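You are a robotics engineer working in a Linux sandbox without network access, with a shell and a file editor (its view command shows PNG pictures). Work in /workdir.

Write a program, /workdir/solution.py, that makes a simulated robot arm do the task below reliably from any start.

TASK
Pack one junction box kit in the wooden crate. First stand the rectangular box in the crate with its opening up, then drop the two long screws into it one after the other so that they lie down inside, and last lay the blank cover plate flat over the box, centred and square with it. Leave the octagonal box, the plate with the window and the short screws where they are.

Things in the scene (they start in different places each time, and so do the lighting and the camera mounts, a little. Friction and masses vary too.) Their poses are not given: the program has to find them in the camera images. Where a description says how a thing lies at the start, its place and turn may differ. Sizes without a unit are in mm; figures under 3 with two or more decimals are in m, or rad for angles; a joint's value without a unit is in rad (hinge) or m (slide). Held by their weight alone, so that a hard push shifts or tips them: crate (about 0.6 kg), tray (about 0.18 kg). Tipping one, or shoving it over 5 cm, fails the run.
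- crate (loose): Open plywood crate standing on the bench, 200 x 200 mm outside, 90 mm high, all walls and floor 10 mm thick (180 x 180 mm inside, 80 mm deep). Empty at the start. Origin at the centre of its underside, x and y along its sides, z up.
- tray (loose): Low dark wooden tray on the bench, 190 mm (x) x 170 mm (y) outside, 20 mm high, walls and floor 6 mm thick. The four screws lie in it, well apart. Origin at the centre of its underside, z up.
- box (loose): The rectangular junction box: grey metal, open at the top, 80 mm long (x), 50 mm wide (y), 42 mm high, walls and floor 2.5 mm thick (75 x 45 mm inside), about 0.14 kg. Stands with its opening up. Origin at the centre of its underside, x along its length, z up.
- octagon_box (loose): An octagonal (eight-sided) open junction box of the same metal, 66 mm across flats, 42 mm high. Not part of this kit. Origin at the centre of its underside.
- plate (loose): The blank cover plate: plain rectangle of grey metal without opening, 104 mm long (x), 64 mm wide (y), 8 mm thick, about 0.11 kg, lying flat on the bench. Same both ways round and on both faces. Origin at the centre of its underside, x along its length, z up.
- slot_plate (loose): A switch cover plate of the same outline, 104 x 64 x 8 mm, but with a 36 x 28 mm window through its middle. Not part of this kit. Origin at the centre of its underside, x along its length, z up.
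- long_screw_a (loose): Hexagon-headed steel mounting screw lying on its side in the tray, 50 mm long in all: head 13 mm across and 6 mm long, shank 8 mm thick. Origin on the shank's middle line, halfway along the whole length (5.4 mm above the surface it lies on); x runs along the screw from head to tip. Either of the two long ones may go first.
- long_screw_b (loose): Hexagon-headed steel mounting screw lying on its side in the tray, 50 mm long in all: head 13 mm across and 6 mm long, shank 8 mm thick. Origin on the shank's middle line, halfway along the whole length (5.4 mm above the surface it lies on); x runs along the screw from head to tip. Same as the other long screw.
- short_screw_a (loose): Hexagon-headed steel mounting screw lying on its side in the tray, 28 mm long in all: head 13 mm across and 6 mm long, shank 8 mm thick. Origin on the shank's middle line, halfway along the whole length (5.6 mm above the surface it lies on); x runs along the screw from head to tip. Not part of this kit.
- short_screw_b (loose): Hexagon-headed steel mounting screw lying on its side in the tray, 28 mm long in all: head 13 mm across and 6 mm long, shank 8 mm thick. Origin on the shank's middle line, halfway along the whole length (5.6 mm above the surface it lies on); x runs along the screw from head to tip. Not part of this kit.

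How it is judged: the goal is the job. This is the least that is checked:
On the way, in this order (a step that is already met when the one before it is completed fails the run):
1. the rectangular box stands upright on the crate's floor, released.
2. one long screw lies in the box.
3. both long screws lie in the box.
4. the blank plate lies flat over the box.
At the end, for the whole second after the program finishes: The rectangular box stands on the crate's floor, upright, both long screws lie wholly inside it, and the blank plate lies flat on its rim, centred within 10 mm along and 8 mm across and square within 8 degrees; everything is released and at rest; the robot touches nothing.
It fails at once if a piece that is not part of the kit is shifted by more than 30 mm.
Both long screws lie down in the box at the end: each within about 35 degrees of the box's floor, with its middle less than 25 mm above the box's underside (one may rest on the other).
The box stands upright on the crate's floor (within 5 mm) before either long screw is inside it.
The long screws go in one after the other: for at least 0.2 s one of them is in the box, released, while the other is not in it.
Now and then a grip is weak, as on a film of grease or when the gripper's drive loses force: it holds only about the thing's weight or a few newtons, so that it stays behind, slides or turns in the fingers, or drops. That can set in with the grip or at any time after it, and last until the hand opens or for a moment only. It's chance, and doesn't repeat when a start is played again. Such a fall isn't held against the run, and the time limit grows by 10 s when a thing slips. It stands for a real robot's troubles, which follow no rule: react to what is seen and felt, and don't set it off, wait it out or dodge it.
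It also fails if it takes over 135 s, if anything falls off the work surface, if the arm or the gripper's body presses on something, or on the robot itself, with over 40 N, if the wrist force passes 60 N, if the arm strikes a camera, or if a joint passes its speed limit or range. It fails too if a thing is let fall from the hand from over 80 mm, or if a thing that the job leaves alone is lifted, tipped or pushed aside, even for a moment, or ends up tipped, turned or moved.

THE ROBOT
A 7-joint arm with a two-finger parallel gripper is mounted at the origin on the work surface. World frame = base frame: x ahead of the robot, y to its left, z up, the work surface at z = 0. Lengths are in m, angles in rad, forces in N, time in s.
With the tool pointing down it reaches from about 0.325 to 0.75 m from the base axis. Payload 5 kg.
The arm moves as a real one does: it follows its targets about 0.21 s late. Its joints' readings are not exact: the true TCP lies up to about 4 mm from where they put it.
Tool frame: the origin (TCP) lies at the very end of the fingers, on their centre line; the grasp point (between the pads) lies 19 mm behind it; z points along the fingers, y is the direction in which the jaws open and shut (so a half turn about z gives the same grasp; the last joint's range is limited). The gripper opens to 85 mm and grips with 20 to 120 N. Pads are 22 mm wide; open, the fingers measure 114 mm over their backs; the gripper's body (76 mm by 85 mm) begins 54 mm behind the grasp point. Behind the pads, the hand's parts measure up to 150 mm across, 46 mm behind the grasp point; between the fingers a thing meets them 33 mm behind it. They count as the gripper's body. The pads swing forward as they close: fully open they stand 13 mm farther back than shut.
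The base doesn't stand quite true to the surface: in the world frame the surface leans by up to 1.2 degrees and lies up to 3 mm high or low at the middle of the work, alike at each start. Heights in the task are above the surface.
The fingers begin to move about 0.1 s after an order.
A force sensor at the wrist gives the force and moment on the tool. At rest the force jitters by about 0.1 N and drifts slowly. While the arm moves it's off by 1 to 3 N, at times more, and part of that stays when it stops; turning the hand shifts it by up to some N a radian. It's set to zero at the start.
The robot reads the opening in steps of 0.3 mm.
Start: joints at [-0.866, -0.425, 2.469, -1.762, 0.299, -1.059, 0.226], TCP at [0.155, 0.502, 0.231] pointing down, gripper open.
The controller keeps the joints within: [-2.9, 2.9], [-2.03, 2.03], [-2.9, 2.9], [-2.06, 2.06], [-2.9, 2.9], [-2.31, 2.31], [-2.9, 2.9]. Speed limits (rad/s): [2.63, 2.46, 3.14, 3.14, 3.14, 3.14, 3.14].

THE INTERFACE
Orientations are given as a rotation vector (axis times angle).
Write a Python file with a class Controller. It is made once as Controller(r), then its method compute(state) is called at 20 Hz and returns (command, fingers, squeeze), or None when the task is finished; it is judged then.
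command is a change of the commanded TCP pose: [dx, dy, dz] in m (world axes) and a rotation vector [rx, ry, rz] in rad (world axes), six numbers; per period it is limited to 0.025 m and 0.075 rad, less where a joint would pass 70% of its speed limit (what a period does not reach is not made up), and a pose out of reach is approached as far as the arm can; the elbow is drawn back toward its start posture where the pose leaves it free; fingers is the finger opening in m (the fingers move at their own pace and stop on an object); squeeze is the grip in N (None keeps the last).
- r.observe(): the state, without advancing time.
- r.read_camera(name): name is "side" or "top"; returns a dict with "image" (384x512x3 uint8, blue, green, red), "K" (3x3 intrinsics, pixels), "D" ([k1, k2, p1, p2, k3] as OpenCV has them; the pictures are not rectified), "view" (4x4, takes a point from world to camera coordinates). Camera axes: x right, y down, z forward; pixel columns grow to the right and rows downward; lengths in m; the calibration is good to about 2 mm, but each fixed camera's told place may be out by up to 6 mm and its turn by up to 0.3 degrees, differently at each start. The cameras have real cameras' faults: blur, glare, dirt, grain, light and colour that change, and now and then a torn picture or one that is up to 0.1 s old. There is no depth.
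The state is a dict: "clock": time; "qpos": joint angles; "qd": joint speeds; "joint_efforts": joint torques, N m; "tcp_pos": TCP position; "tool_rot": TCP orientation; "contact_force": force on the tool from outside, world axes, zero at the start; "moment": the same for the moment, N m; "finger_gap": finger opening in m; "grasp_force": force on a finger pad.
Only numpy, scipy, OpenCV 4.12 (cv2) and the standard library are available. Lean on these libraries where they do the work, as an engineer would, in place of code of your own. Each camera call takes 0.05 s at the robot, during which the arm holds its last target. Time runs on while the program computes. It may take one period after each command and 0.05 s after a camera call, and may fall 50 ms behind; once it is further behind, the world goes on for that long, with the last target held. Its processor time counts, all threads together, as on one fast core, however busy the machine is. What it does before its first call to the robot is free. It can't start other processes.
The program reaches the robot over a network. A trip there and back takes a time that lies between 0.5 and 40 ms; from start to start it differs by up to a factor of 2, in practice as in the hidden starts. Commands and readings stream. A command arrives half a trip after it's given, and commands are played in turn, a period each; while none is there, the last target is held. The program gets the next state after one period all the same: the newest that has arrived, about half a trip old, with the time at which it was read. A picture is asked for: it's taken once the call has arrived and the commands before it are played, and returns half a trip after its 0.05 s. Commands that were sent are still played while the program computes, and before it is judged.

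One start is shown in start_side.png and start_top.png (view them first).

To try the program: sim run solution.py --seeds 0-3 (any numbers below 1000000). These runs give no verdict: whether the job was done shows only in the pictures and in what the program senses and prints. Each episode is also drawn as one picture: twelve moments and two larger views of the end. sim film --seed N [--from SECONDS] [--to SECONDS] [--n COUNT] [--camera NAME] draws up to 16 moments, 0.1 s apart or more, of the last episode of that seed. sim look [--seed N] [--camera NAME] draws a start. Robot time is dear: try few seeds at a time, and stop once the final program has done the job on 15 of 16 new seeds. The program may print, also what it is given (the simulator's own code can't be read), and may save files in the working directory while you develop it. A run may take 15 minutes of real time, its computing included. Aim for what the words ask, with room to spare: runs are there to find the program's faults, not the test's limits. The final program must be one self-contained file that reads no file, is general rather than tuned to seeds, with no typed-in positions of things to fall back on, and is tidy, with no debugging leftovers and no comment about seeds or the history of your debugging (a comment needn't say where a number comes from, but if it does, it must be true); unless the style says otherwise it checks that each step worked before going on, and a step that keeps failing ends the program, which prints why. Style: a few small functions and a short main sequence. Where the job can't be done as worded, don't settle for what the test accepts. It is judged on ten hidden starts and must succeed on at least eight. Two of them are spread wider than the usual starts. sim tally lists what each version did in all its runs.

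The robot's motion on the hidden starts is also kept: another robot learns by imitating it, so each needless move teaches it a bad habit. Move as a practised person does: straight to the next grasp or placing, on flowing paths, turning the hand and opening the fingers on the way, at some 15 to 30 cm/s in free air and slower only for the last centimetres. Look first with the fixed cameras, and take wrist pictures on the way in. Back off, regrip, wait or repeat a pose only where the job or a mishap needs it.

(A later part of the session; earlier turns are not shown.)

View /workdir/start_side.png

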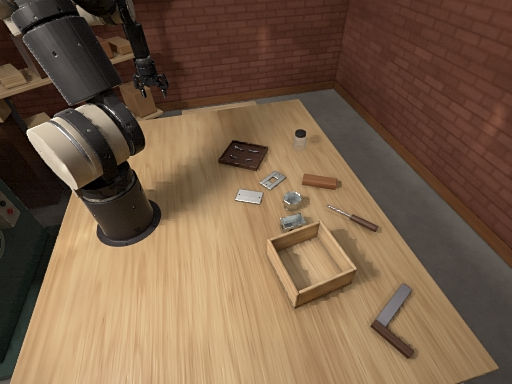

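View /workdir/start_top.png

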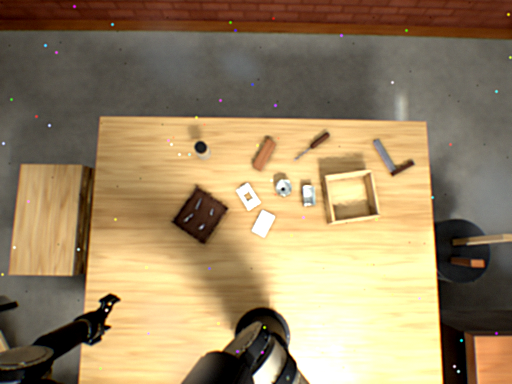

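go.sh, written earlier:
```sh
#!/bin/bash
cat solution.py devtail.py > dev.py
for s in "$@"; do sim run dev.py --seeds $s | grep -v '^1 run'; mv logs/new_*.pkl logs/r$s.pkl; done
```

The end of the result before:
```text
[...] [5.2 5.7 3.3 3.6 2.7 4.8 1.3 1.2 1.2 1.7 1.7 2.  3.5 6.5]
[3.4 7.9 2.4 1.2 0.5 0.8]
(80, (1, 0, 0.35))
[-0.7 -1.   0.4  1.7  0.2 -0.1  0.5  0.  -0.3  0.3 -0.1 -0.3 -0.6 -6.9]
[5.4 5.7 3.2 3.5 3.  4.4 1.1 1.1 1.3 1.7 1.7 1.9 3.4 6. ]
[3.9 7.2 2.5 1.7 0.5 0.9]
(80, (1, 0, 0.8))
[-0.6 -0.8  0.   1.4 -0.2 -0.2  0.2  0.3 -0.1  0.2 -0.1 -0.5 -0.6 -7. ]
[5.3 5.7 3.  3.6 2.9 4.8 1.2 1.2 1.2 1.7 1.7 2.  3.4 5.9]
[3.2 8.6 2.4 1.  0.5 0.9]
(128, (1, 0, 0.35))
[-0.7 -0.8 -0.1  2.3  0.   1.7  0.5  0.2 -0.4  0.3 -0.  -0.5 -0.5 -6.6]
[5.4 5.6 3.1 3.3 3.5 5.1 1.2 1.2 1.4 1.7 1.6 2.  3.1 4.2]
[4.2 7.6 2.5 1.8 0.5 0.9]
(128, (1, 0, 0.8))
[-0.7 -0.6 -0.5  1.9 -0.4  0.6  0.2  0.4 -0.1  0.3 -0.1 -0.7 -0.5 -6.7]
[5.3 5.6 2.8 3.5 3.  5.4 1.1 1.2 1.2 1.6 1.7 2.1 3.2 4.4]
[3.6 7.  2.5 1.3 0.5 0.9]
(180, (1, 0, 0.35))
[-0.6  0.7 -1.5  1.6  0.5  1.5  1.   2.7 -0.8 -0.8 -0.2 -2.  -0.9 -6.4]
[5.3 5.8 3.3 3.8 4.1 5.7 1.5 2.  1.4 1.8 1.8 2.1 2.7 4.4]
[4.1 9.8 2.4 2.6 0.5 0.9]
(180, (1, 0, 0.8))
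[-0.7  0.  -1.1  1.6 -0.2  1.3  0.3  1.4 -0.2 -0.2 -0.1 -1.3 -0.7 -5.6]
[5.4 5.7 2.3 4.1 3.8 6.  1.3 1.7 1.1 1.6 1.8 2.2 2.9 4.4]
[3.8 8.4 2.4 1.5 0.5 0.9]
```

```bash
cd /workdir && cat solution.py && cat devtail.py go.sh && ls
```

```bash
cd /workdir && cat errs.py looks.py tr.py t3.py; sim tally
```

```text
"""Pack a junction box kit: box into the crate, two long screws into the box, blank plate on top.

Things are found by matching their outlines against plan views made from both fixed cameras.
Lengths are in m and angles in rad. A hand pose is (x, y, z, yaw), fingers pointing down.
"""
import itertools
from collections import deque, namedtuple

import cv2
import numpy as np
from scipy.ndimage import convolve1d
from scipy.spatial.transform import Rotation

PERIOD = 0.05
BENCH = np.array([-0.004, -0.0180, 0.0003])     # the bench's plane: slope in x, slope in y, offset
WORK_CENTRE, WORK_HALF = np.array([0.53, 0.0]), np.array([0.26, 0.57])
CRATE_FLOOR, TRAY_FLOOR, BOX_HEIGHT = 0.010, 0.006, 0.042
TRAVEL_HEIGHT = 0.145
FAST, VERTICAL, SLOW, CREEP, TURN_RATE = 0.28, 0.20, 0.04, 0.005, 1.1
# In its start posture the arm leans backward, and the first joint's limit keeps it from the right side of
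# the bench. Turning the hand while it swings in along this arc brings the shoulder over to lean forward.
ENTRY_ARC = np.array([[0.18, 0.42, 0.33, 0.35], [0.32, 0.15, 0.33, 0.25]])
SQUEEZE = 20.0
TRIES = 4


class Failure(Exception):
    """The job cannot go on."""


class Mishap(Exception):
    """A step did not work and may be tried again."""


# ---------------------------------------------------------------- geometry

def bench(xy):
    return BENCH[0] * xy[0] + BENCH[1] * xy[1] + BENCH[2]


def turn(yaw):
    return np.array([[np.cos(yaw), -np.sin(yaw)], [np.sin(yaw), np.cos(yaw)]])


def wrap(angle, period=2 * np.pi):
    return (angle + period / 2) % period - period / 2


def rectangle(length, width):
    return np.array([[1, 1], [-1, 1], [-1, -1], [1, -1]]) * [length / 2, width / 2]


def screw_outline(length):
    side = np.array([[0, 0.006], [0.006, 0.006], [0.006, 0.004], [length, 0.004]]) - [length / 2, 0]
    return np.vstack([side, side[::-1] * [1, -1]])


# Outlines lie at `height` above the thing's underside and repeat after a turn of `period`.
# Cues weigh three kinds of edge: greyer inside, lighter inside, and any change of brightness.
Shape = namedtuple("Shape", "outlines height period cues walls", defaults=[0.0])
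WALL=128
Pose = namedtuple("Pose", "xy yaw level score")     # level: height of the underside above the bench
OCTAGON = np.array([turn((k + 0.5) * np.pi / 4)[:, 0] for k in range(8)]) * 0.033 / np.cos(np.pi / 8)
SHEET_METAL, STEEL = (1.0, 0.0, 0.35), (0.6, 0.6, 0.0)
SHAPES = {
    "crate": Shape([rectangle(0.2, 0.2), rectangle(0.18, 0.18)], 0.09, np.pi / 2, (0.5, 0.5, 0.5)),
    "tray": Shape([rectangle(0.19, 0.17)], 0.02, np.pi, (0.0, -1.0, 0.0), 0.02),
    "box": Shape([rectangle(0.08, 0.05)], BOX_HEIGHT, np.pi, SHEET_METAL, BOX_HEIGHT),
    "octagon": Shape([OCTAGON], BOX_HEIGHT, np.pi / 4, SHEET_METAL, BOX_HEIGHT),
    "plate": Shape([rectangle(0.104, 0.064)], 0.008, np.pi, SHEET_METAL, 0.008),
    "slot plate": Shape([rectangle(0.104, 0.064), rectangle(0.036, 0.028)], 0.008, np.pi, SHEET_METAL, 0.008),
    "first screw": Shape([screw_outline(0.05)], 0.009, 2 * np.pi, STEEL),
    "short screw": Shape([screw_outline(0.028)], 0.009, 2 * np.pi, STEEL),
}
SHAPES["second screw"], SHAPES["other short screw"] = SHAPES["first screw"], SHAPES["short screw"]


def radius(shape):
    return np.linalg.norm(shape.outlines[0], axis=1).max()


def local(pose, xy):
    """World points in the frame of a pose."""
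    return (xy - pose.xy) @ turn(pose.yaw)


def within(pose, half):
    """A test for points inside a rectangle about a pose."""
    return lambda xy: (np.abs(local(pose, xy)) < half).all(axis=-1)


# ---------------------------------------------------------------- vision

class View(namedtuple("View", "image K D view shift")):
    """A picture with its calibration; `shift` corrects the camera's told place."""

    @classmethod
    def merge(cls, frames, shift):
        """The median of three frames, which drops a torn or old one."""
        a, b, c = (frame["image"] for frame in frames)
        image = np.maximum(np.minimum(a, b), np.minimum(np.maximum(a, b), c)).astype(np.float32)
        return cls(image, *(np.asarray(frames[0][key], float) for key in ("K", "D", "view")), shift)

    def slant(self, pose):
        """How far, in plan, the line of sight to a pose runs toward the camera per metre of height."""
        eye = -self.view[:3, :3].T @ self.view[:3, 3]
        return (eye[:2] - pose.xy) / (eye[2] - pose.level)

    def plan(self, centre, half, height, step):
        """The picture as seen from above at a height over the bench; columns are x, rows are y."""
        cells = np.round(np.ones(2) * half / step).astype(int)
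        x, y = centre + self.shift - cells * step
        plane = [[step, 0, x], [0, step, y], [*(BENCH[:2] * step), bench((x, y)) + height], [0, 0, 1]]
        maps = cv2.initUndistortRectifyMap(self.K, self.D, np.linalg.inv(self.view[:3] @ plane),
                                           np.eye(3), tuple(2 * cells + 1), cv2.CV_32FC1)
        return cv2.remap(self.image, *maps, cv2.INTER_LINEAR, borderMode=cv2.BORDER_REPLICATE)


def grid(centre, half, step):
    """World coordinates of the cells of a plan view."""
    nx, ny = np.round(np.ones(2) * half / step).astype(int)
    return centre + np.dstack(np.meshgrid(np.arange(-nx, nx + 1), np.arange(-ny, ny + 1))) * step


def grey_and_light(plan):
    """Greyness (metal against wood) and brightness, as logarithms so that exposure drops out."""
    blue, green, red = cv2.split(np.log(plan + 8))
    return blue - red, (blue + green + red) / 3


def gradient(image, sigma):
    smooth = cv2.GaussianBlur(image, (0, 0), sigma)
    return np.dstack([cv2.Sobel(smooth, -1, 1, 0, scale=1 / 8), cv2.Sobel(smooth, -1, 0, 1, scale=1 / 8)])


def unsigned(edges):
    """Edge vectors with their angle doubled, so that opposite directions agree."""
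    x, y = edges[..., 0], edges[..., 1]
    return np.dstack([x * x - y * y, 2 * x * y]) / (np.sqrt(x * x + y * y)[..., None] + 1e-6)


def edge_map(plan, step, cues):
    """Edge vectors scaled by the local contrast: two channels with a sign, two without."""
    edges = []
    for channel, grain in zip(grey_and_light(plan), (4.0, 8.0)):
        g = gradient(channel, max(0.6, 0.0015 / step)) / step
        power = cv2.GaussianBlur(g[..., 0] ** 2 + g[..., 1] ** 2, (0, 0), 0.008 / step)
        edges.append(g / np.sqrt(power + grain ** 2)[..., None])
    grey, light = edges
    signed = cues[0] * grey + cues[1] * light
    return np.dstack([signed, cues[2] * unsigned(light)]) if cues[2] else signed


def template(shape, yaw, step, foot=np.zeros(2)):
    """Edge vectors of a shape. Its side walls, seen out to the offset `foot`, count as half inside."""
    cells = int((radius(shape) + np.abs(foot).max()) / step) + 3
    top = [(outline @ turn(yaw).T / step + cells) * 4 + 1.5 for outline in shape.outlines]
    mask = np.zeros((8 * cells + 4,) * 2, np.uint8)
    if foot.any():
        hull = cv2.convexHull(np.round(np.vstack([top[0], top[0] + 4 * foot / step]) * 16).astype(np.int32))
        cv2.fillPoly(mask, [hull] + [np.round(hole * 16).astype(np.int32) for hole in top[1:]], WALL, shift=4)
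    cv2.fillPoly(mask, [np.round(corners * 16).astype(np.int32) for corners in top], 255, shift=4)
    g = gradient(cv2.resize(mask, None, fx=0.25, fy=0.25, interpolation=cv2.INTER_AREA).astype(np.float32), 0.6)
    g /= np.linalg.norm(g, axis=2).sum()
    return np.dstack([g, unsigned(g)]) if shape.cues[2] else g


def match(views, shape, centre, half, level, yaws, step, foot=np.zeros(2)):
    """Scores (yaw, row, column) of a shape within `half` of `centre`, as a mean over the views."""
    templates = [template(shape, yaw, step, foot) for yaw in yaws]
    size = (np.round(np.asarray(half) / step) + len(templates[0]) // 2) * step
    edges = sum(edge_map(v.plan(centre, size, level + shape.height, step), step, shape.cues) for v in views)
    return np.array([cv2.matchTemplate(edges, t, cv2.TM_CCORR) for t in templates]) / len(views)


def search(views, shape, centre, half, level=0.0, count=1, allowed=None):
    """Coarse match at every turn; returns the `count` best separate poses."""
    step = 0.005 if radius(shape) > 0.03 else 0.002
    yaws = np.linspace(0, shape.period, int(shape.period * radius(shape) / (2.5 * step)) + 1, endpoint=False)
    scores, places, found = match(views, shape, centre, half, level, yaws, step), grid(centre, half, step), []
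    best = np.where(allowed(places), scores.max(axis=0), -1) if allowed else scores.max(axis=0)
    for _ in range(count):
        _, score, _, (col, row) = cv2.minMaxLoc(best)
        found.append(Pose(places[row, col], yaws[scores[:, row, col].argmax()], level, score))
        cv2.circle(best, (col, row), round(0.04 / step), -1, -1)
    return found


def refine(views, shape, pose, half=0.012):
    """Fine match near a pose."""
    step = 0.002 if radius(shape) > 0.1 else 0.001
    yaws = pose.yaw + np.arange(-4, 5) * min(0.002 / radius(shape), 0.06)
    scores = np.mean([match([view], shape, pose.xy, half, pose.level, yaws, step, shape.walls * view.slant(pose))
                      for view in views], axis=0)
    best = np.unravel_index(scores.argmax(), scores.shape)
    return Pose(grid(pose.xy, half, step)[best[1:]], yaws[best[0]], pose.level, scores[best])


def find_large_things(views):
    """Rough poses; the four metal parts get the four separate places that suit them best together."""
    things = {name: search(views, SHAPES[name], WORK_CENTRE, WORK_HALF)[0] for name in ("crate", "tray")}
    names = ("box", "octagon", "plate", "slot plate")
    options = [search(views, SHAPES[name], WORK_CENTRE, WORK_HALF, count=4) for name in names]
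    separate = (poses for poses in itertools.product(*options)
                if all(np.hypot(*(a.xy - b.xy)) > 0.05 for a, b in itertools.combinations(poses, 2)))
    return things | dict(zip(names, max(separate, key=lambda poses: sum(p.score for p in poses))))


def register(views, things):
    """Shift both views half way toward each other, by what each makes of the same things."""
    pairs = [[refine([view], SHAPES[name], pose, 0.016) for view in views]
             for name, pose in things.items() if name != "tray"]
    gaps = [b.xy - a.xy for a, b in pairs if min(a.score, b.score) > 0.8]
    gap = np.median(gaps, axis=0) if gaps else np.zeros(2)
    return [view._replace(shift=share * gap) for view, share in zip(views, (-0.5, 0.5))]


def register_on_tray(views, tray):
    """Copies of the views that agree on the screws. The oblique view is the likelier to be off."""
    step = 0.002
    top, side = (edge_map(view.plan(tray.xy, 0.11, TRAY_FLOOR + 0.009, step), step, STEEL) for view in views)
    top[~within(tray, [0.078, 0.068])(grid(tray.xy, 0.11, step))] = 0
    gap = (np.array(cv2.minMaxLoc(cv2.matchTemplate(side, top[4:-4, 4:-4], cv2.TM_CCORR))[3]) - 4) * step
    return [view._replace(shift=view.shift + share * gap) for view, share in zip(views, (-0.3, 0.7))]


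def find_screws(views, tray):
    """The four screws; the two that look most like a long one, and least like a short one, are the kit's."""
    views, inside = register_on_tray(views, tray), within(tray, [0.078, 0.068])
    long, short = SHAPES["first screw"], SHAPES["short screw"]
    spots = search(views, short, tray.xy, 0.104, TRAY_FLOOR, 4, inside)
    as_long = [search(views, long, spot.xy, 0.016, TRAY_FLOOR)[0] for spot in spots]
    a, b, c, d = np.argsort([spot.score / 2 - pose.score for spot, pose in zip(spots, as_long)])
    return {"first screw": refine(views, long, as_long[a], 0.005),
            "second screw": refine(views, long, as_long[b], 0.005),
            "short screw": spots[c], "other short screw": spots[d]}


def survey(views):
    things = find_large_things(views)
    views = register(views, things)
    things = {name: refine(views, SHAPES[name], pose, 0.01) for name, pose in things.items()}
    return views, things | find_screws(views, things["tray"])


def find_clutter(views, pose, shape):
    """Points around a thing where both cameras see something that is not the bench's colour."""
    half, step, greyer, redder = 0.1, 0.002, True, True
    for view in views:
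        plan = view.plan(pose.xy, half, pose.level + 0.004, step)
        grey, blind = grey_and_light(plan)[0], plan.min(axis=2) > 245
        grey -= np.median(grey)
        greyer &= blind | (cv2.dilate(grey, None) > 0.13)
        redder &= blind | (grey < -0.15)
    places = grid(pose.xy, half, step)
    return places[(greyer | redder) & ~within(pose, shape.outlines[0].max(axis=0) + 0.011)(places)]


# ---------------------------------------------------------------- the hand

def swing(opening):
    """How far the fingertips stand back from the TCP at an opening."""
    return np.interp(opening, [0.01, 0.03, 0.05, 0.064, 0.076, 0.085], [0, 0.0004, 0.003, 0.006, 0.0094, 0.0126])


def flowing_path(start, legs):
    """Poses, one per period, along legs of (pose, speed), with corners and changes of speed smoothed."""
    poses, times = [start], [0.0]
    for pose, speed in legs:
        change = pose - poses[-1]
        times.append(times[-1] + max(np.linalg.norm(change[:3]) / speed, abs(change[3]) / TURN_RATE, 1e-6))
        poses.append(pose)
    window = np.hanning(13)[1:-1]
    clock = np.arange(-4, times[-1] / PERIOD + 6) * PERIOD
    path = np.column_stack([np.interp(clock, times, axis) for axis in np.transpose(poses)])
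    return convolve1d(path, window / window.sum(), axis=0, mode="nearest")


class Hand:
    """Motions are generators that yield one command per period."""
    LAGS = np.array([0.17, 0.21, 0.25, 0.29, 0.33])     # the arm is about at the mean of its goals this long ago
    LEVER = np.array([1, 1, 1, 0.2, 0.2, 0.2])          # makes angles comparable with lengths

    def __init__(self, state):
        self.state = state
        x_axis = Rotation.from_rotvec(state["tool_rot"]).apply([1, 0, 0])
        self.goal = np.append(state["tcp_pos"], np.arctan2(x_axis[1], x_axis[0]))
        self.goals = deque([(state["clock"], *self.goal)], maxlen=14)
        self.corrections = deque([np.zeros(6)], maxlen=5)
        self.forces = deque(maxlen=8)
        self.fingers = 0.085
        self.held_gap = None
        self.z_error = None

    def lost_motion(self):
        """What the arm has fallen short of its goals, as it does near a joint's limit."""
        times, *axes = np.transpose(self.goals)
        past = np.column_stack([np.interp(self.state["clock"] - self.LAGS, times, axis) for axis in axes])
        due, recent = past.mean(axis=0), past[1] - past[2]
        tool = Rotation.from_euler("xz", [np.pi, due[3]]) * Rotation.from_rotvec(self.state["tool_rot"]).inv()
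        error = np.append(due[:3] - self.state["tcp_pos"], tool.as_rotvec()) - sum(self.corrections)
        doubt = np.abs(np.insert(recent, 3, [0, 0]))
        calm = np.ptp(axes[:3], axis=1).max() < 0.008
        doubt += (0.0003 if calm else 0.004) / self.LEVER
        return 0.25 * (error - np.clip(error, -doubt, doubt))

    def step(self, goal):
        self.corrections.append(self.lost_motion())
        command = np.insert(goal - self.goal, 3, [0, 0]) + self.corrections[-1]
        now = self.state["clock"]
        if now - self.goals[-1][0] > 1.5 * PERIOD:
            self.goals.append((now - PERIOD, *self.goal))
        self.goal = np.array(goal)
        self.goals.append((now, *goal))
        self.forces.append(self.state["contact_force"][2])
        yield command, self.fingers, SQUEEZE
        if self.held_gap and self.state["finger_gap"] < self.held_gap:
            self.held_gap = None
            raise Mishap("it slipped from the fingers")

    def wait(self, seconds):
        for _ in range(round(seconds / PERIOD)):
            yield from self.step(self.goal)

    def bumped(self):
        return self.state["contact_force"][2] - np.median(self.forces) > 4.0

    def yaw_for(self, xy, yaw, period=np.pi):
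        """Of the turns alike to `yaw`, the nearest one that keeps the last joint well within its range."""
        now = ENTRY_ARC[-1, 3] if self.state['qpos'][1] < 0 else self.goal[3]
        options = now + wrap(yaw - now, period) + period * np.arange(-2, 3)
        options = options[np.abs(options - np.arctan2(xy[1], xy[0]) - 0.2) < 2.0]
        return options[np.abs(options - now).argmin()]

    def travel(self, xy, z, yaw, opening=None, creep=0.0):
        """Up, across and down to a height over the bench, creeping for the last `creep`.

        Stops and returns True on touching something on the way down.
        """
        here, floor = self.goal, bench(xy) + (self.z_error or 0.0)
        hover, top = floor + z + creep + 0.012, floor + TRAVEL_HEIGHT
        if self.state["qpos"][1] < 0 and here[2] > 0.2:
            legs = [(pose, FAST) for pose in ENTRY_ARC]
        elif np.hypot(*(xy - here[:2])) < 0.02 and abs(yaw - here[3]) < 0.5:
            legs, top = [], max(here[2], hover)
        else:
            legs = [(np.array([*here[:2], max(here[2], bench(here) + TRAVEL_HEIGHT), here[3]]), VERTICAL)]
        for height, speed in ((top, FAST), (hover, VERTICAL), (floor + z + creep, SLOW), (floor + z, CREEP)):
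            legs.append((np.array([*xy, height, yaw]), speed))
        path, patience = flowing_path(here, legs), 20
        for goal in [*path, *[path[-1]] * 3]:
            if opening and goal[2] > top - 0.02:
                self.fingers = opening
            lowering = goal[2] <= self.goal[2] and np.hypot(*(goal[:2] - xy)) < 0.002
            while lowering and goal[2] < hover and patience and np.hypot(*(self.state["tcp_pos"][:2] - xy)) > 0.004:
                patience -= 1
                yield from self.step(self.goal)
            yield from self.step(goal)
            if lowering and self.bumped():
                return (yield from self.recoil())
        for _ in range(16):
            if abs(self.state["tcp_pos"][2] - self.goal[2]) < 0.0012:
                break
            yield from self.step(self.goal)
            if self.bumped():
                return (yield from self.recoil())
        return False

    def recoil(self):
        """Take the load off a contact at once and come to rest just above it."""
        self.contact = self.state["tcp_pos"][2]
        for above in (0.005, 0.005, 0.0032, 0.0032):
            yield from self.step(np.array([*self.goal[:2], self.contact + above, self.goal[3]]))
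        return True

    def settle_fingers(self):
        gaps = deque(maxlen=3)
        for _ in range(30):
            yield from self.step(self.goal)
            gaps.append(self.state["finger_gap"])
            arrived = abs(gaps[-1] - self.fingers) < 0.002 or self.state["grasp_force"] > 5 > 1000 * self.fingers
            if arrived and len(gaps) == 3 and np.ptp(list(gaps)[1:]) < 0.0007:
                return

    def release(self, opening):
        self.held_gap, self.fingers = None, opening
        yield from self.settle_fingers()


# ---------------------------------------------------------------- the job

# width: between the pads; tips: their height over the thing's underside; slides: allowed shifts along it
Grip = namedtuple("Grip", "width tips openings slides")
SCREW_GRIP = Grip(0.008, 0.002, (0.036, 0.030, 0.024), (0.0,))
GRIPS = {"box": Grip(0.05, 0.022, (0.08, 0.072), np.arange(-4, 5) * 0.005),
         "plate": Grip(0.064, 0.0025, (0.085, 0.08), np.arange(-7, 8) * 0.005),
         "first screw": SCREW_GRIP, "second screw": SCREW_GRIP}


class Cell:
    """The cameras and what is known of the things."""

    def __init__(self, robot):
        self.robot = robot
        self.shifts = [np.zeros(2), np.zeros(2)]
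        self.first_views, self.things = survey(self.look())
        self.shifts = [view.shift for view in self.first_views]

    def look(self):
        frames = [[self.robot.read_camera(name) for name in ("top", "side")] for _ in range(3)]
        return [View.merge(shots, shift) for shots, shift in zip(zip(*frames), self.shifts)]

    def obstacles(self, name):
        """Points (x, y, top) on everything but the named thing."""
        points = []
        for other, pose in self.things.items():
            for outline in SHAPES[other].outlines if other != name else ():
                edge = np.linspace(outline, np.roll(outline, 1, axis=0), 20).reshape(-1, 2)
                top = pose.level + SHAPES[other].height
                points.append(np.insert(edge @ turn(pose.yaw).T + pose.xy, 2, top, axis=1))
        if self.things[name].level == 0:
            points.append(np.insert(find_clutter(self.first_views, self.things[name], SHAPES[name]), 2, 0.01, axis=1))
        return np.vstack(points)


def clearance(points, pose, tips, opening):
    """Least distance from the open hand at a pose to the obstacles that rise above its fingertips."""
    rise = points[:, 2] - pose.level - tips
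    half = np.column_stack([np.interp(rise, [0, 0.035, 0.06, 0.073], [0.011, 0.014, 0.02, 0.04]),
                            np.interp(rise, [0, 0.03, 0.055], [0.009, 0.0145, 0.0325]) + opening / 2])
    return (np.abs(local(pose, points[:, :2])) - half).max(axis=1)[rise > -0.002].min(initial=1.0)


def plan_grip(cell, name):
    """The grip point and opening that are as central and as wide as the neighbours allow."""
    pose, grip, points = cell.things[name], GRIPS[name], cell.obstacles(name)

    def place(slide):
        return pose._replace(xy=pose.xy + turn(pose.yaw)[:, 0] * slide)

    def merit(option):
        slide, opening = option
        return min(clearance(points, place(slide), grip.tips, opening), 0.009) + 0.3 * opening - 0.1 * abs(slide)

    slide, opening = max(itertools.product(grip.slides, grip.openings), key=merit)
    return place(slide).xy, opening


def pick(hand, cell, name):
    """Grip a thing; returns where its centre is in the hand, along the hand's x axis."""
    pose, grip = cell.things[name], GRIPS[name]
    xy, opening = plan_grip(cell, name)
    yaw = hand.yaw_for(xy, pose.yaw)
    if grip is SCREW_GRIP:
        if not (yield from hand.travel(xy, pose.level - 0.007, yaw, opening, 0.011)):
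            raise Mishap("nothing was felt under the fingers")
        hand.z_error = hand.contact + swing(opening) - bench(xy) - pose.level
        print(name, "z %.4f" % hand.z_error, xy, hand.state['qpos'].round(2))
    elif (yield from hand.travel(xy, pose.level + grip.tips - swing(grip.width), yaw, opening)):
        raise Mishap("a finger came down on something")
    hand.fingers = 0.0
    yield from hand.step(hand.goal)
    cell.last_views = cell.look()
    yield from hand.settle_fingers()
    gap = hand.state["finger_gap"]
    print(name, "gap", gap, hand.state["grasp_force"], hand.state["clock"])
    if not -0.003 < gap - grip.width < 0.007:
        raise Mishap("the fingers did not close on it")
    hand.held_gap = grip.width - 0.004
    return (pose.xy - xy) @ turn(yaw)[:, 0]


def put(hand, cell, name, target, offset, period=np.pi):
    grip = GRIPS[name]
    yaw = hand.yaw_for(target.xy, target.yaw, period)
    z = target.level + grip.tips - swing(grip.width) + 0.0015
    touched = yield from hand.travel(target.xy - offset * turn(yaw)[:, 0], z, yaw)
    print(name, "put", touched, hand.state["clock"])
    yield from hand.release(min(hand.state["finger_gap"] + (0.009 if grip is SCREW_GRIP else 0.016), 0.085))
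    cell.things[name] = target._replace(yaw=yaw)


def job(hand, robot):
    cell = Cell(robot)
    hand.cell = cell
    yield from hand.step(hand.goal)
    things = cell.things
    offset = yield from pick(hand, cell, "box")
    yield from put(hand, cell, "box", things["crate"]._replace(level=CRATE_FLOOR), offset, np.pi / 2)
    for name in ("first screw", "second screw"):
        offset = yield from pick(hand, cell, name)
        yield from put(hand, cell, name, things["box"]._replace(level=CRATE_FLOOR + 0.024), offset)
    offset = yield from pick(hand, cell, "plate")
    yield from put(hand, cell, "plate", things["box"]._replace(level=CRATE_FLOOR + BOX_HEIGHT), offset)
    for goal in flowing_path(hand.goal, [(hand.goal + [0, 0, 0.13, 0], VERTICAL)]):
        yield from hand.step(goal)
    yield from hand.wait(0.15)
    cell.look()


class Controller:
    def __init__(self, robot):
        cv2.setNumThreads(1)
        self.hand = Hand(robot.observe())
        self.steps = job(self.hand, robot)

    def compute(self, state):
        self.hand.state = state
        try:
            return next(self.steps, None)
        except (Failure, Mishap) as reason:
            print("Stopped:", reason)
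            return None

import pickle as _pk, time as _tm, os as _os
_Base = Controller
class _Rec:
    def __init__(s, r, fh): s.r=r; s.fh=fh
    def observe(s): return s.r.observe()
    def read_camera(s, n):
        c=s.r.read_camera(n); _pk.dump(('cam',n,c),s.fh); return c
class Controller(_Base):
    def __init__(s, r):
        _os.makedirs('logs',exist_ok=True)
        s.fh=open('logs/new_%d.pkl'%_tm.time_ns(),'wb'); super().__init__(_Rec(r,s.fh))
    def compute(s, st):
        out=super().compute(st)
        _pk.dump(('st',st,s.hand.goal.copy(),out),s.fh); s.fh.flush()
        return out
#!/bin/bash
cat solution.py devtail.py > dev.py
for s in "$@"; do sim run dev.py --seeds $s | grep -v '^1 run'; mv logs/new_*.pkl logs/r$s.pkl; done
a.py
b.py
d
d2.py
dev.py
devtail.py
diff.py
drift.py
errs.py
go.sh
ikfit.py
kin.py
log.pkl
logs
looks.py
m2.py
model.py
null.npz
pics
probe.py
probe2.py
res.pkl
rl.py
scan.py
solution.py
start_side.png
start_top.png
t1.py
t2.py
t3.py
t4.py
tail3.py
tc.py
touch.pkl
tq.py
tr.py
v
vis.py
viz.py
```

```text
from looks import *
np.set_printoptions(precision=1,suppress=True,linewidth=200)
for s in sys.argv[1:]:
    K=looks(s); V,T=survey(K[0][1]); c=T['crate']
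    L=[l for l in rl(f'logs/r{s}.pkl') if l[0]=='st']
    rel=[L[i] for i in range(1,len(L)) if L[i][3] and L[i-1][3] and L[i][3][1]>0 and L[i-1][3][1]==0]
    yaw=rel[0][2][3]; exp=Pose(c.xy,yaw,.01,0)
    print(s,'shift',V[1].shift*2000,'box yaw %.2f -> %.2f, plate yaw %.2f'%(K[1][0][2][3],yaw,K[4][0][2][3] if len(K)>4 else 0))
    for k,(last,vs) in enumerate(K[2:]):
        vs=[v._replace(shift=w.shift) for v,w in zip(vs,V)]; end=k==len(K)-3
        n='plate' if end else 'box'
        out=[]
        for v,w in zip(vs,V):
            p=refine([v],SHAPES[n],exp._replace(level=.052 if end else .01),.016)
            out.append('%s %5.1f sc %.2f crate %.2f'%(local(exp,p.xy)*1000,np.degrees(p.yaw-yaw),p.score,refine([v],SHAPES['crate'],c,.006).score/refine([w],SHAPES['crate'],c,.006).score))
        print('   ',n,' | '.join(out))
    tr=[[refine([v._replace(shift=w.shift)],SHAPES['tray'],T['tray'],.02) for v,w in zip(k[1],V)] for k in (K[0],K[-1])]
    print('    tray',[((b.xy-a.xy)*1000,round(b.score,2)) for a,b in zip(*tr)])
import sys
from rl import *
from solution import *
cv2.setNumThreads(1)
def looks(s):
    L=rl(f'logs/r{s}.pkl'); out=[];buf=[];last=None
    for l in L:
        if l[0]=='cam':
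            buf.append(l[2])
            if len(buf)==6: out.append((last,[View.merge(buf[i::2],np.zeros(2)) for i in (0,1)])); buf=[]
        else: last=l
    return out
if __name__=='__main__':
  rows=[]
  for s in sys.argv[1:]:
    K=looks(s); V,T=survey(K[0][1]); c=T['crate']
    for i in (0,1):
        row=[]
        for last,vs in K[1:9]:
            im=vs[i]._replace(shift=V[i].shift).plan(c.xy,.11,.052,.001); row.append(np.clip(im*min(3,200/np.percentile(im,90)),0,255).astype(np.uint8))
        rows.append(np.hstack(row+[row[0]*0]*(8-len(row))))
  cv2.imwrite('v/a.png',np.vstack(rows))
import sys
from rl import *
np.set_printoptions(precision=1,suppress=True,linewidth=200)
L=rl(f'logs/r{sys.argv[1]}.pkl'); a,b=map(float,sys.argv[2:4]); k=int(sys.argv[4]) if len(sys.argv)>4 else 1
for l in L[::k]:
    if l[0]=='st' and a<=l[1]['clock']<=b:
        st=l[1]; print('%.2f'%st['clock'],l[2][:3]*1000,'%.2f'%l[2][3],st['tcp_pos']*1000,st['contact_force'],(st['moment']*1000).round(),'gap %.1f F %.1f'%(st['finger_gap']*1000,st['grasp_force']),l[3] and '%.0f'%(l[3][1]*1000), 'q1 %.2f q4 %.2f q7 %.2f'%tuple(st['qpos'][[0,3,6]]))
import time
from solution import *
from viz import load
cv2.setNumThreads(1)
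np.set_printoptions(precision=1,suppress=True,linewidth=200)
class Fake:
    def __init__(s,d): s.d=d; s.i={'top':0,'side':0}
    def read_camera(s,n): s.i[n]+=1; return s.d[n][(s.i[n]-1)%len(s.d[n])]
if __name__=='__main__':
  tiles=[]
  for s in range(32):
    d=load(s); t=time.process_time(); c=Cell(Fake(d)); t=time.process_time()-t
    out=[]
    im=np.clip(c.first_views[0 if s not in(11,) else 1].plan(WORK_CENTRE,WORK_HALF,.005,.002),0,255).astype(np.uint8)
    px=lambda p:np.round((p-WORK_CENTRE+WORK_HALF)/.002).astype(np.int32)
    for n,g in GRIPS.items():
        xy,o=plan_grip(c,n); p=c.things[n]
        out.append('%s %.2f sl %.0f op %.0f cl %.0f'%(n[:5],p.score,np.hypot(*(xy-p.xy))*1000,o*1000,1000*clearance(c.obstacles(n),p._replace(xy=xy),g.tips,o)))
        for sg in (1,-1): cv2.polylines(im,[px((rectangle(.022,.009)+[0,sg*(o/2+.0045)])@turn(p.yaw).T+xy)],True,(255,0,0))
    for q in px(c.obstacles('plate')[:,:2]): cv2.circle(im,tuple(map(int,q)),0,(0,255,0))
    tiles.append(im)
    print(s,'%.2f'%t,' | '.join(out),'| %.2f %.2f'%(c.things['short screw'].score,c.things['other short screw'].score))
  cv2.imwrite('v/a.png',np.vstack([np.hstack(tiles[i:i+8]) for i in range(0,32,8)]))
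version 1, probe.py: 1 runs, on seeds 0; peak wrist force 0 N, highest fall 0 mm, largest shift of a thing to be left alone 0 mm
version 2, probe.py: 11 runs, on seeds 1-11; peak wrist force 0 N, highest fall 0 mm, largest shift of a thing to be left alone 0 mm
version 3, probe.py: 20 runs, on seeds 12-31; peak wrist force 0 N, highest fall 0 mm, largest shift of a thing to be left alone 0 mm
version 4, probe2.py: 1 runs, on seeds 0; peak wrist force 63 N, highest fall 0 mm, largest shift of a thing to be left alone 0 mm
version 5, probe2.py: 1 runs, on seeds 0; peak wrist force 60 N, highest fall 0 mm, largest shift of a thing to be left alone 0 mm
version 6, probe2.py: 1 runs, on seeds 0; peak wrist force 34 N, highest fall 0 mm, largest shift of a thing to be left alone 1 mm
version 7, dev.py: 1 runs, on seeds 0; peak wrist force 42 N, highest fall 0 mm, largest shift of a thing to be left alone 0 mm
version 8, dev.py: 1 runs, on seeds 0; peak wrist force 2 N, highest fall 0 mm, largest shift of a thing to be left alone 0 mm
version 9, dev.py: 1 runs, on seeds 0; peak wrist force 1 N, highest fall 0 mm, largest shift of a thing to be left alone 0 mm
version 10, dev.py: 2 runs, on seeds 0-1; peak wrist force 27 N, highest fall 11 mm, largest shift of a thing to be left alone 12 mm
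version 11, dev.py: 4 runs, on seeds 2-5; peak wrist force 67 N, highest fall 15 mm, largest shift of a thing to be left alone 34 mm
The program as it stands hasn't run.
```

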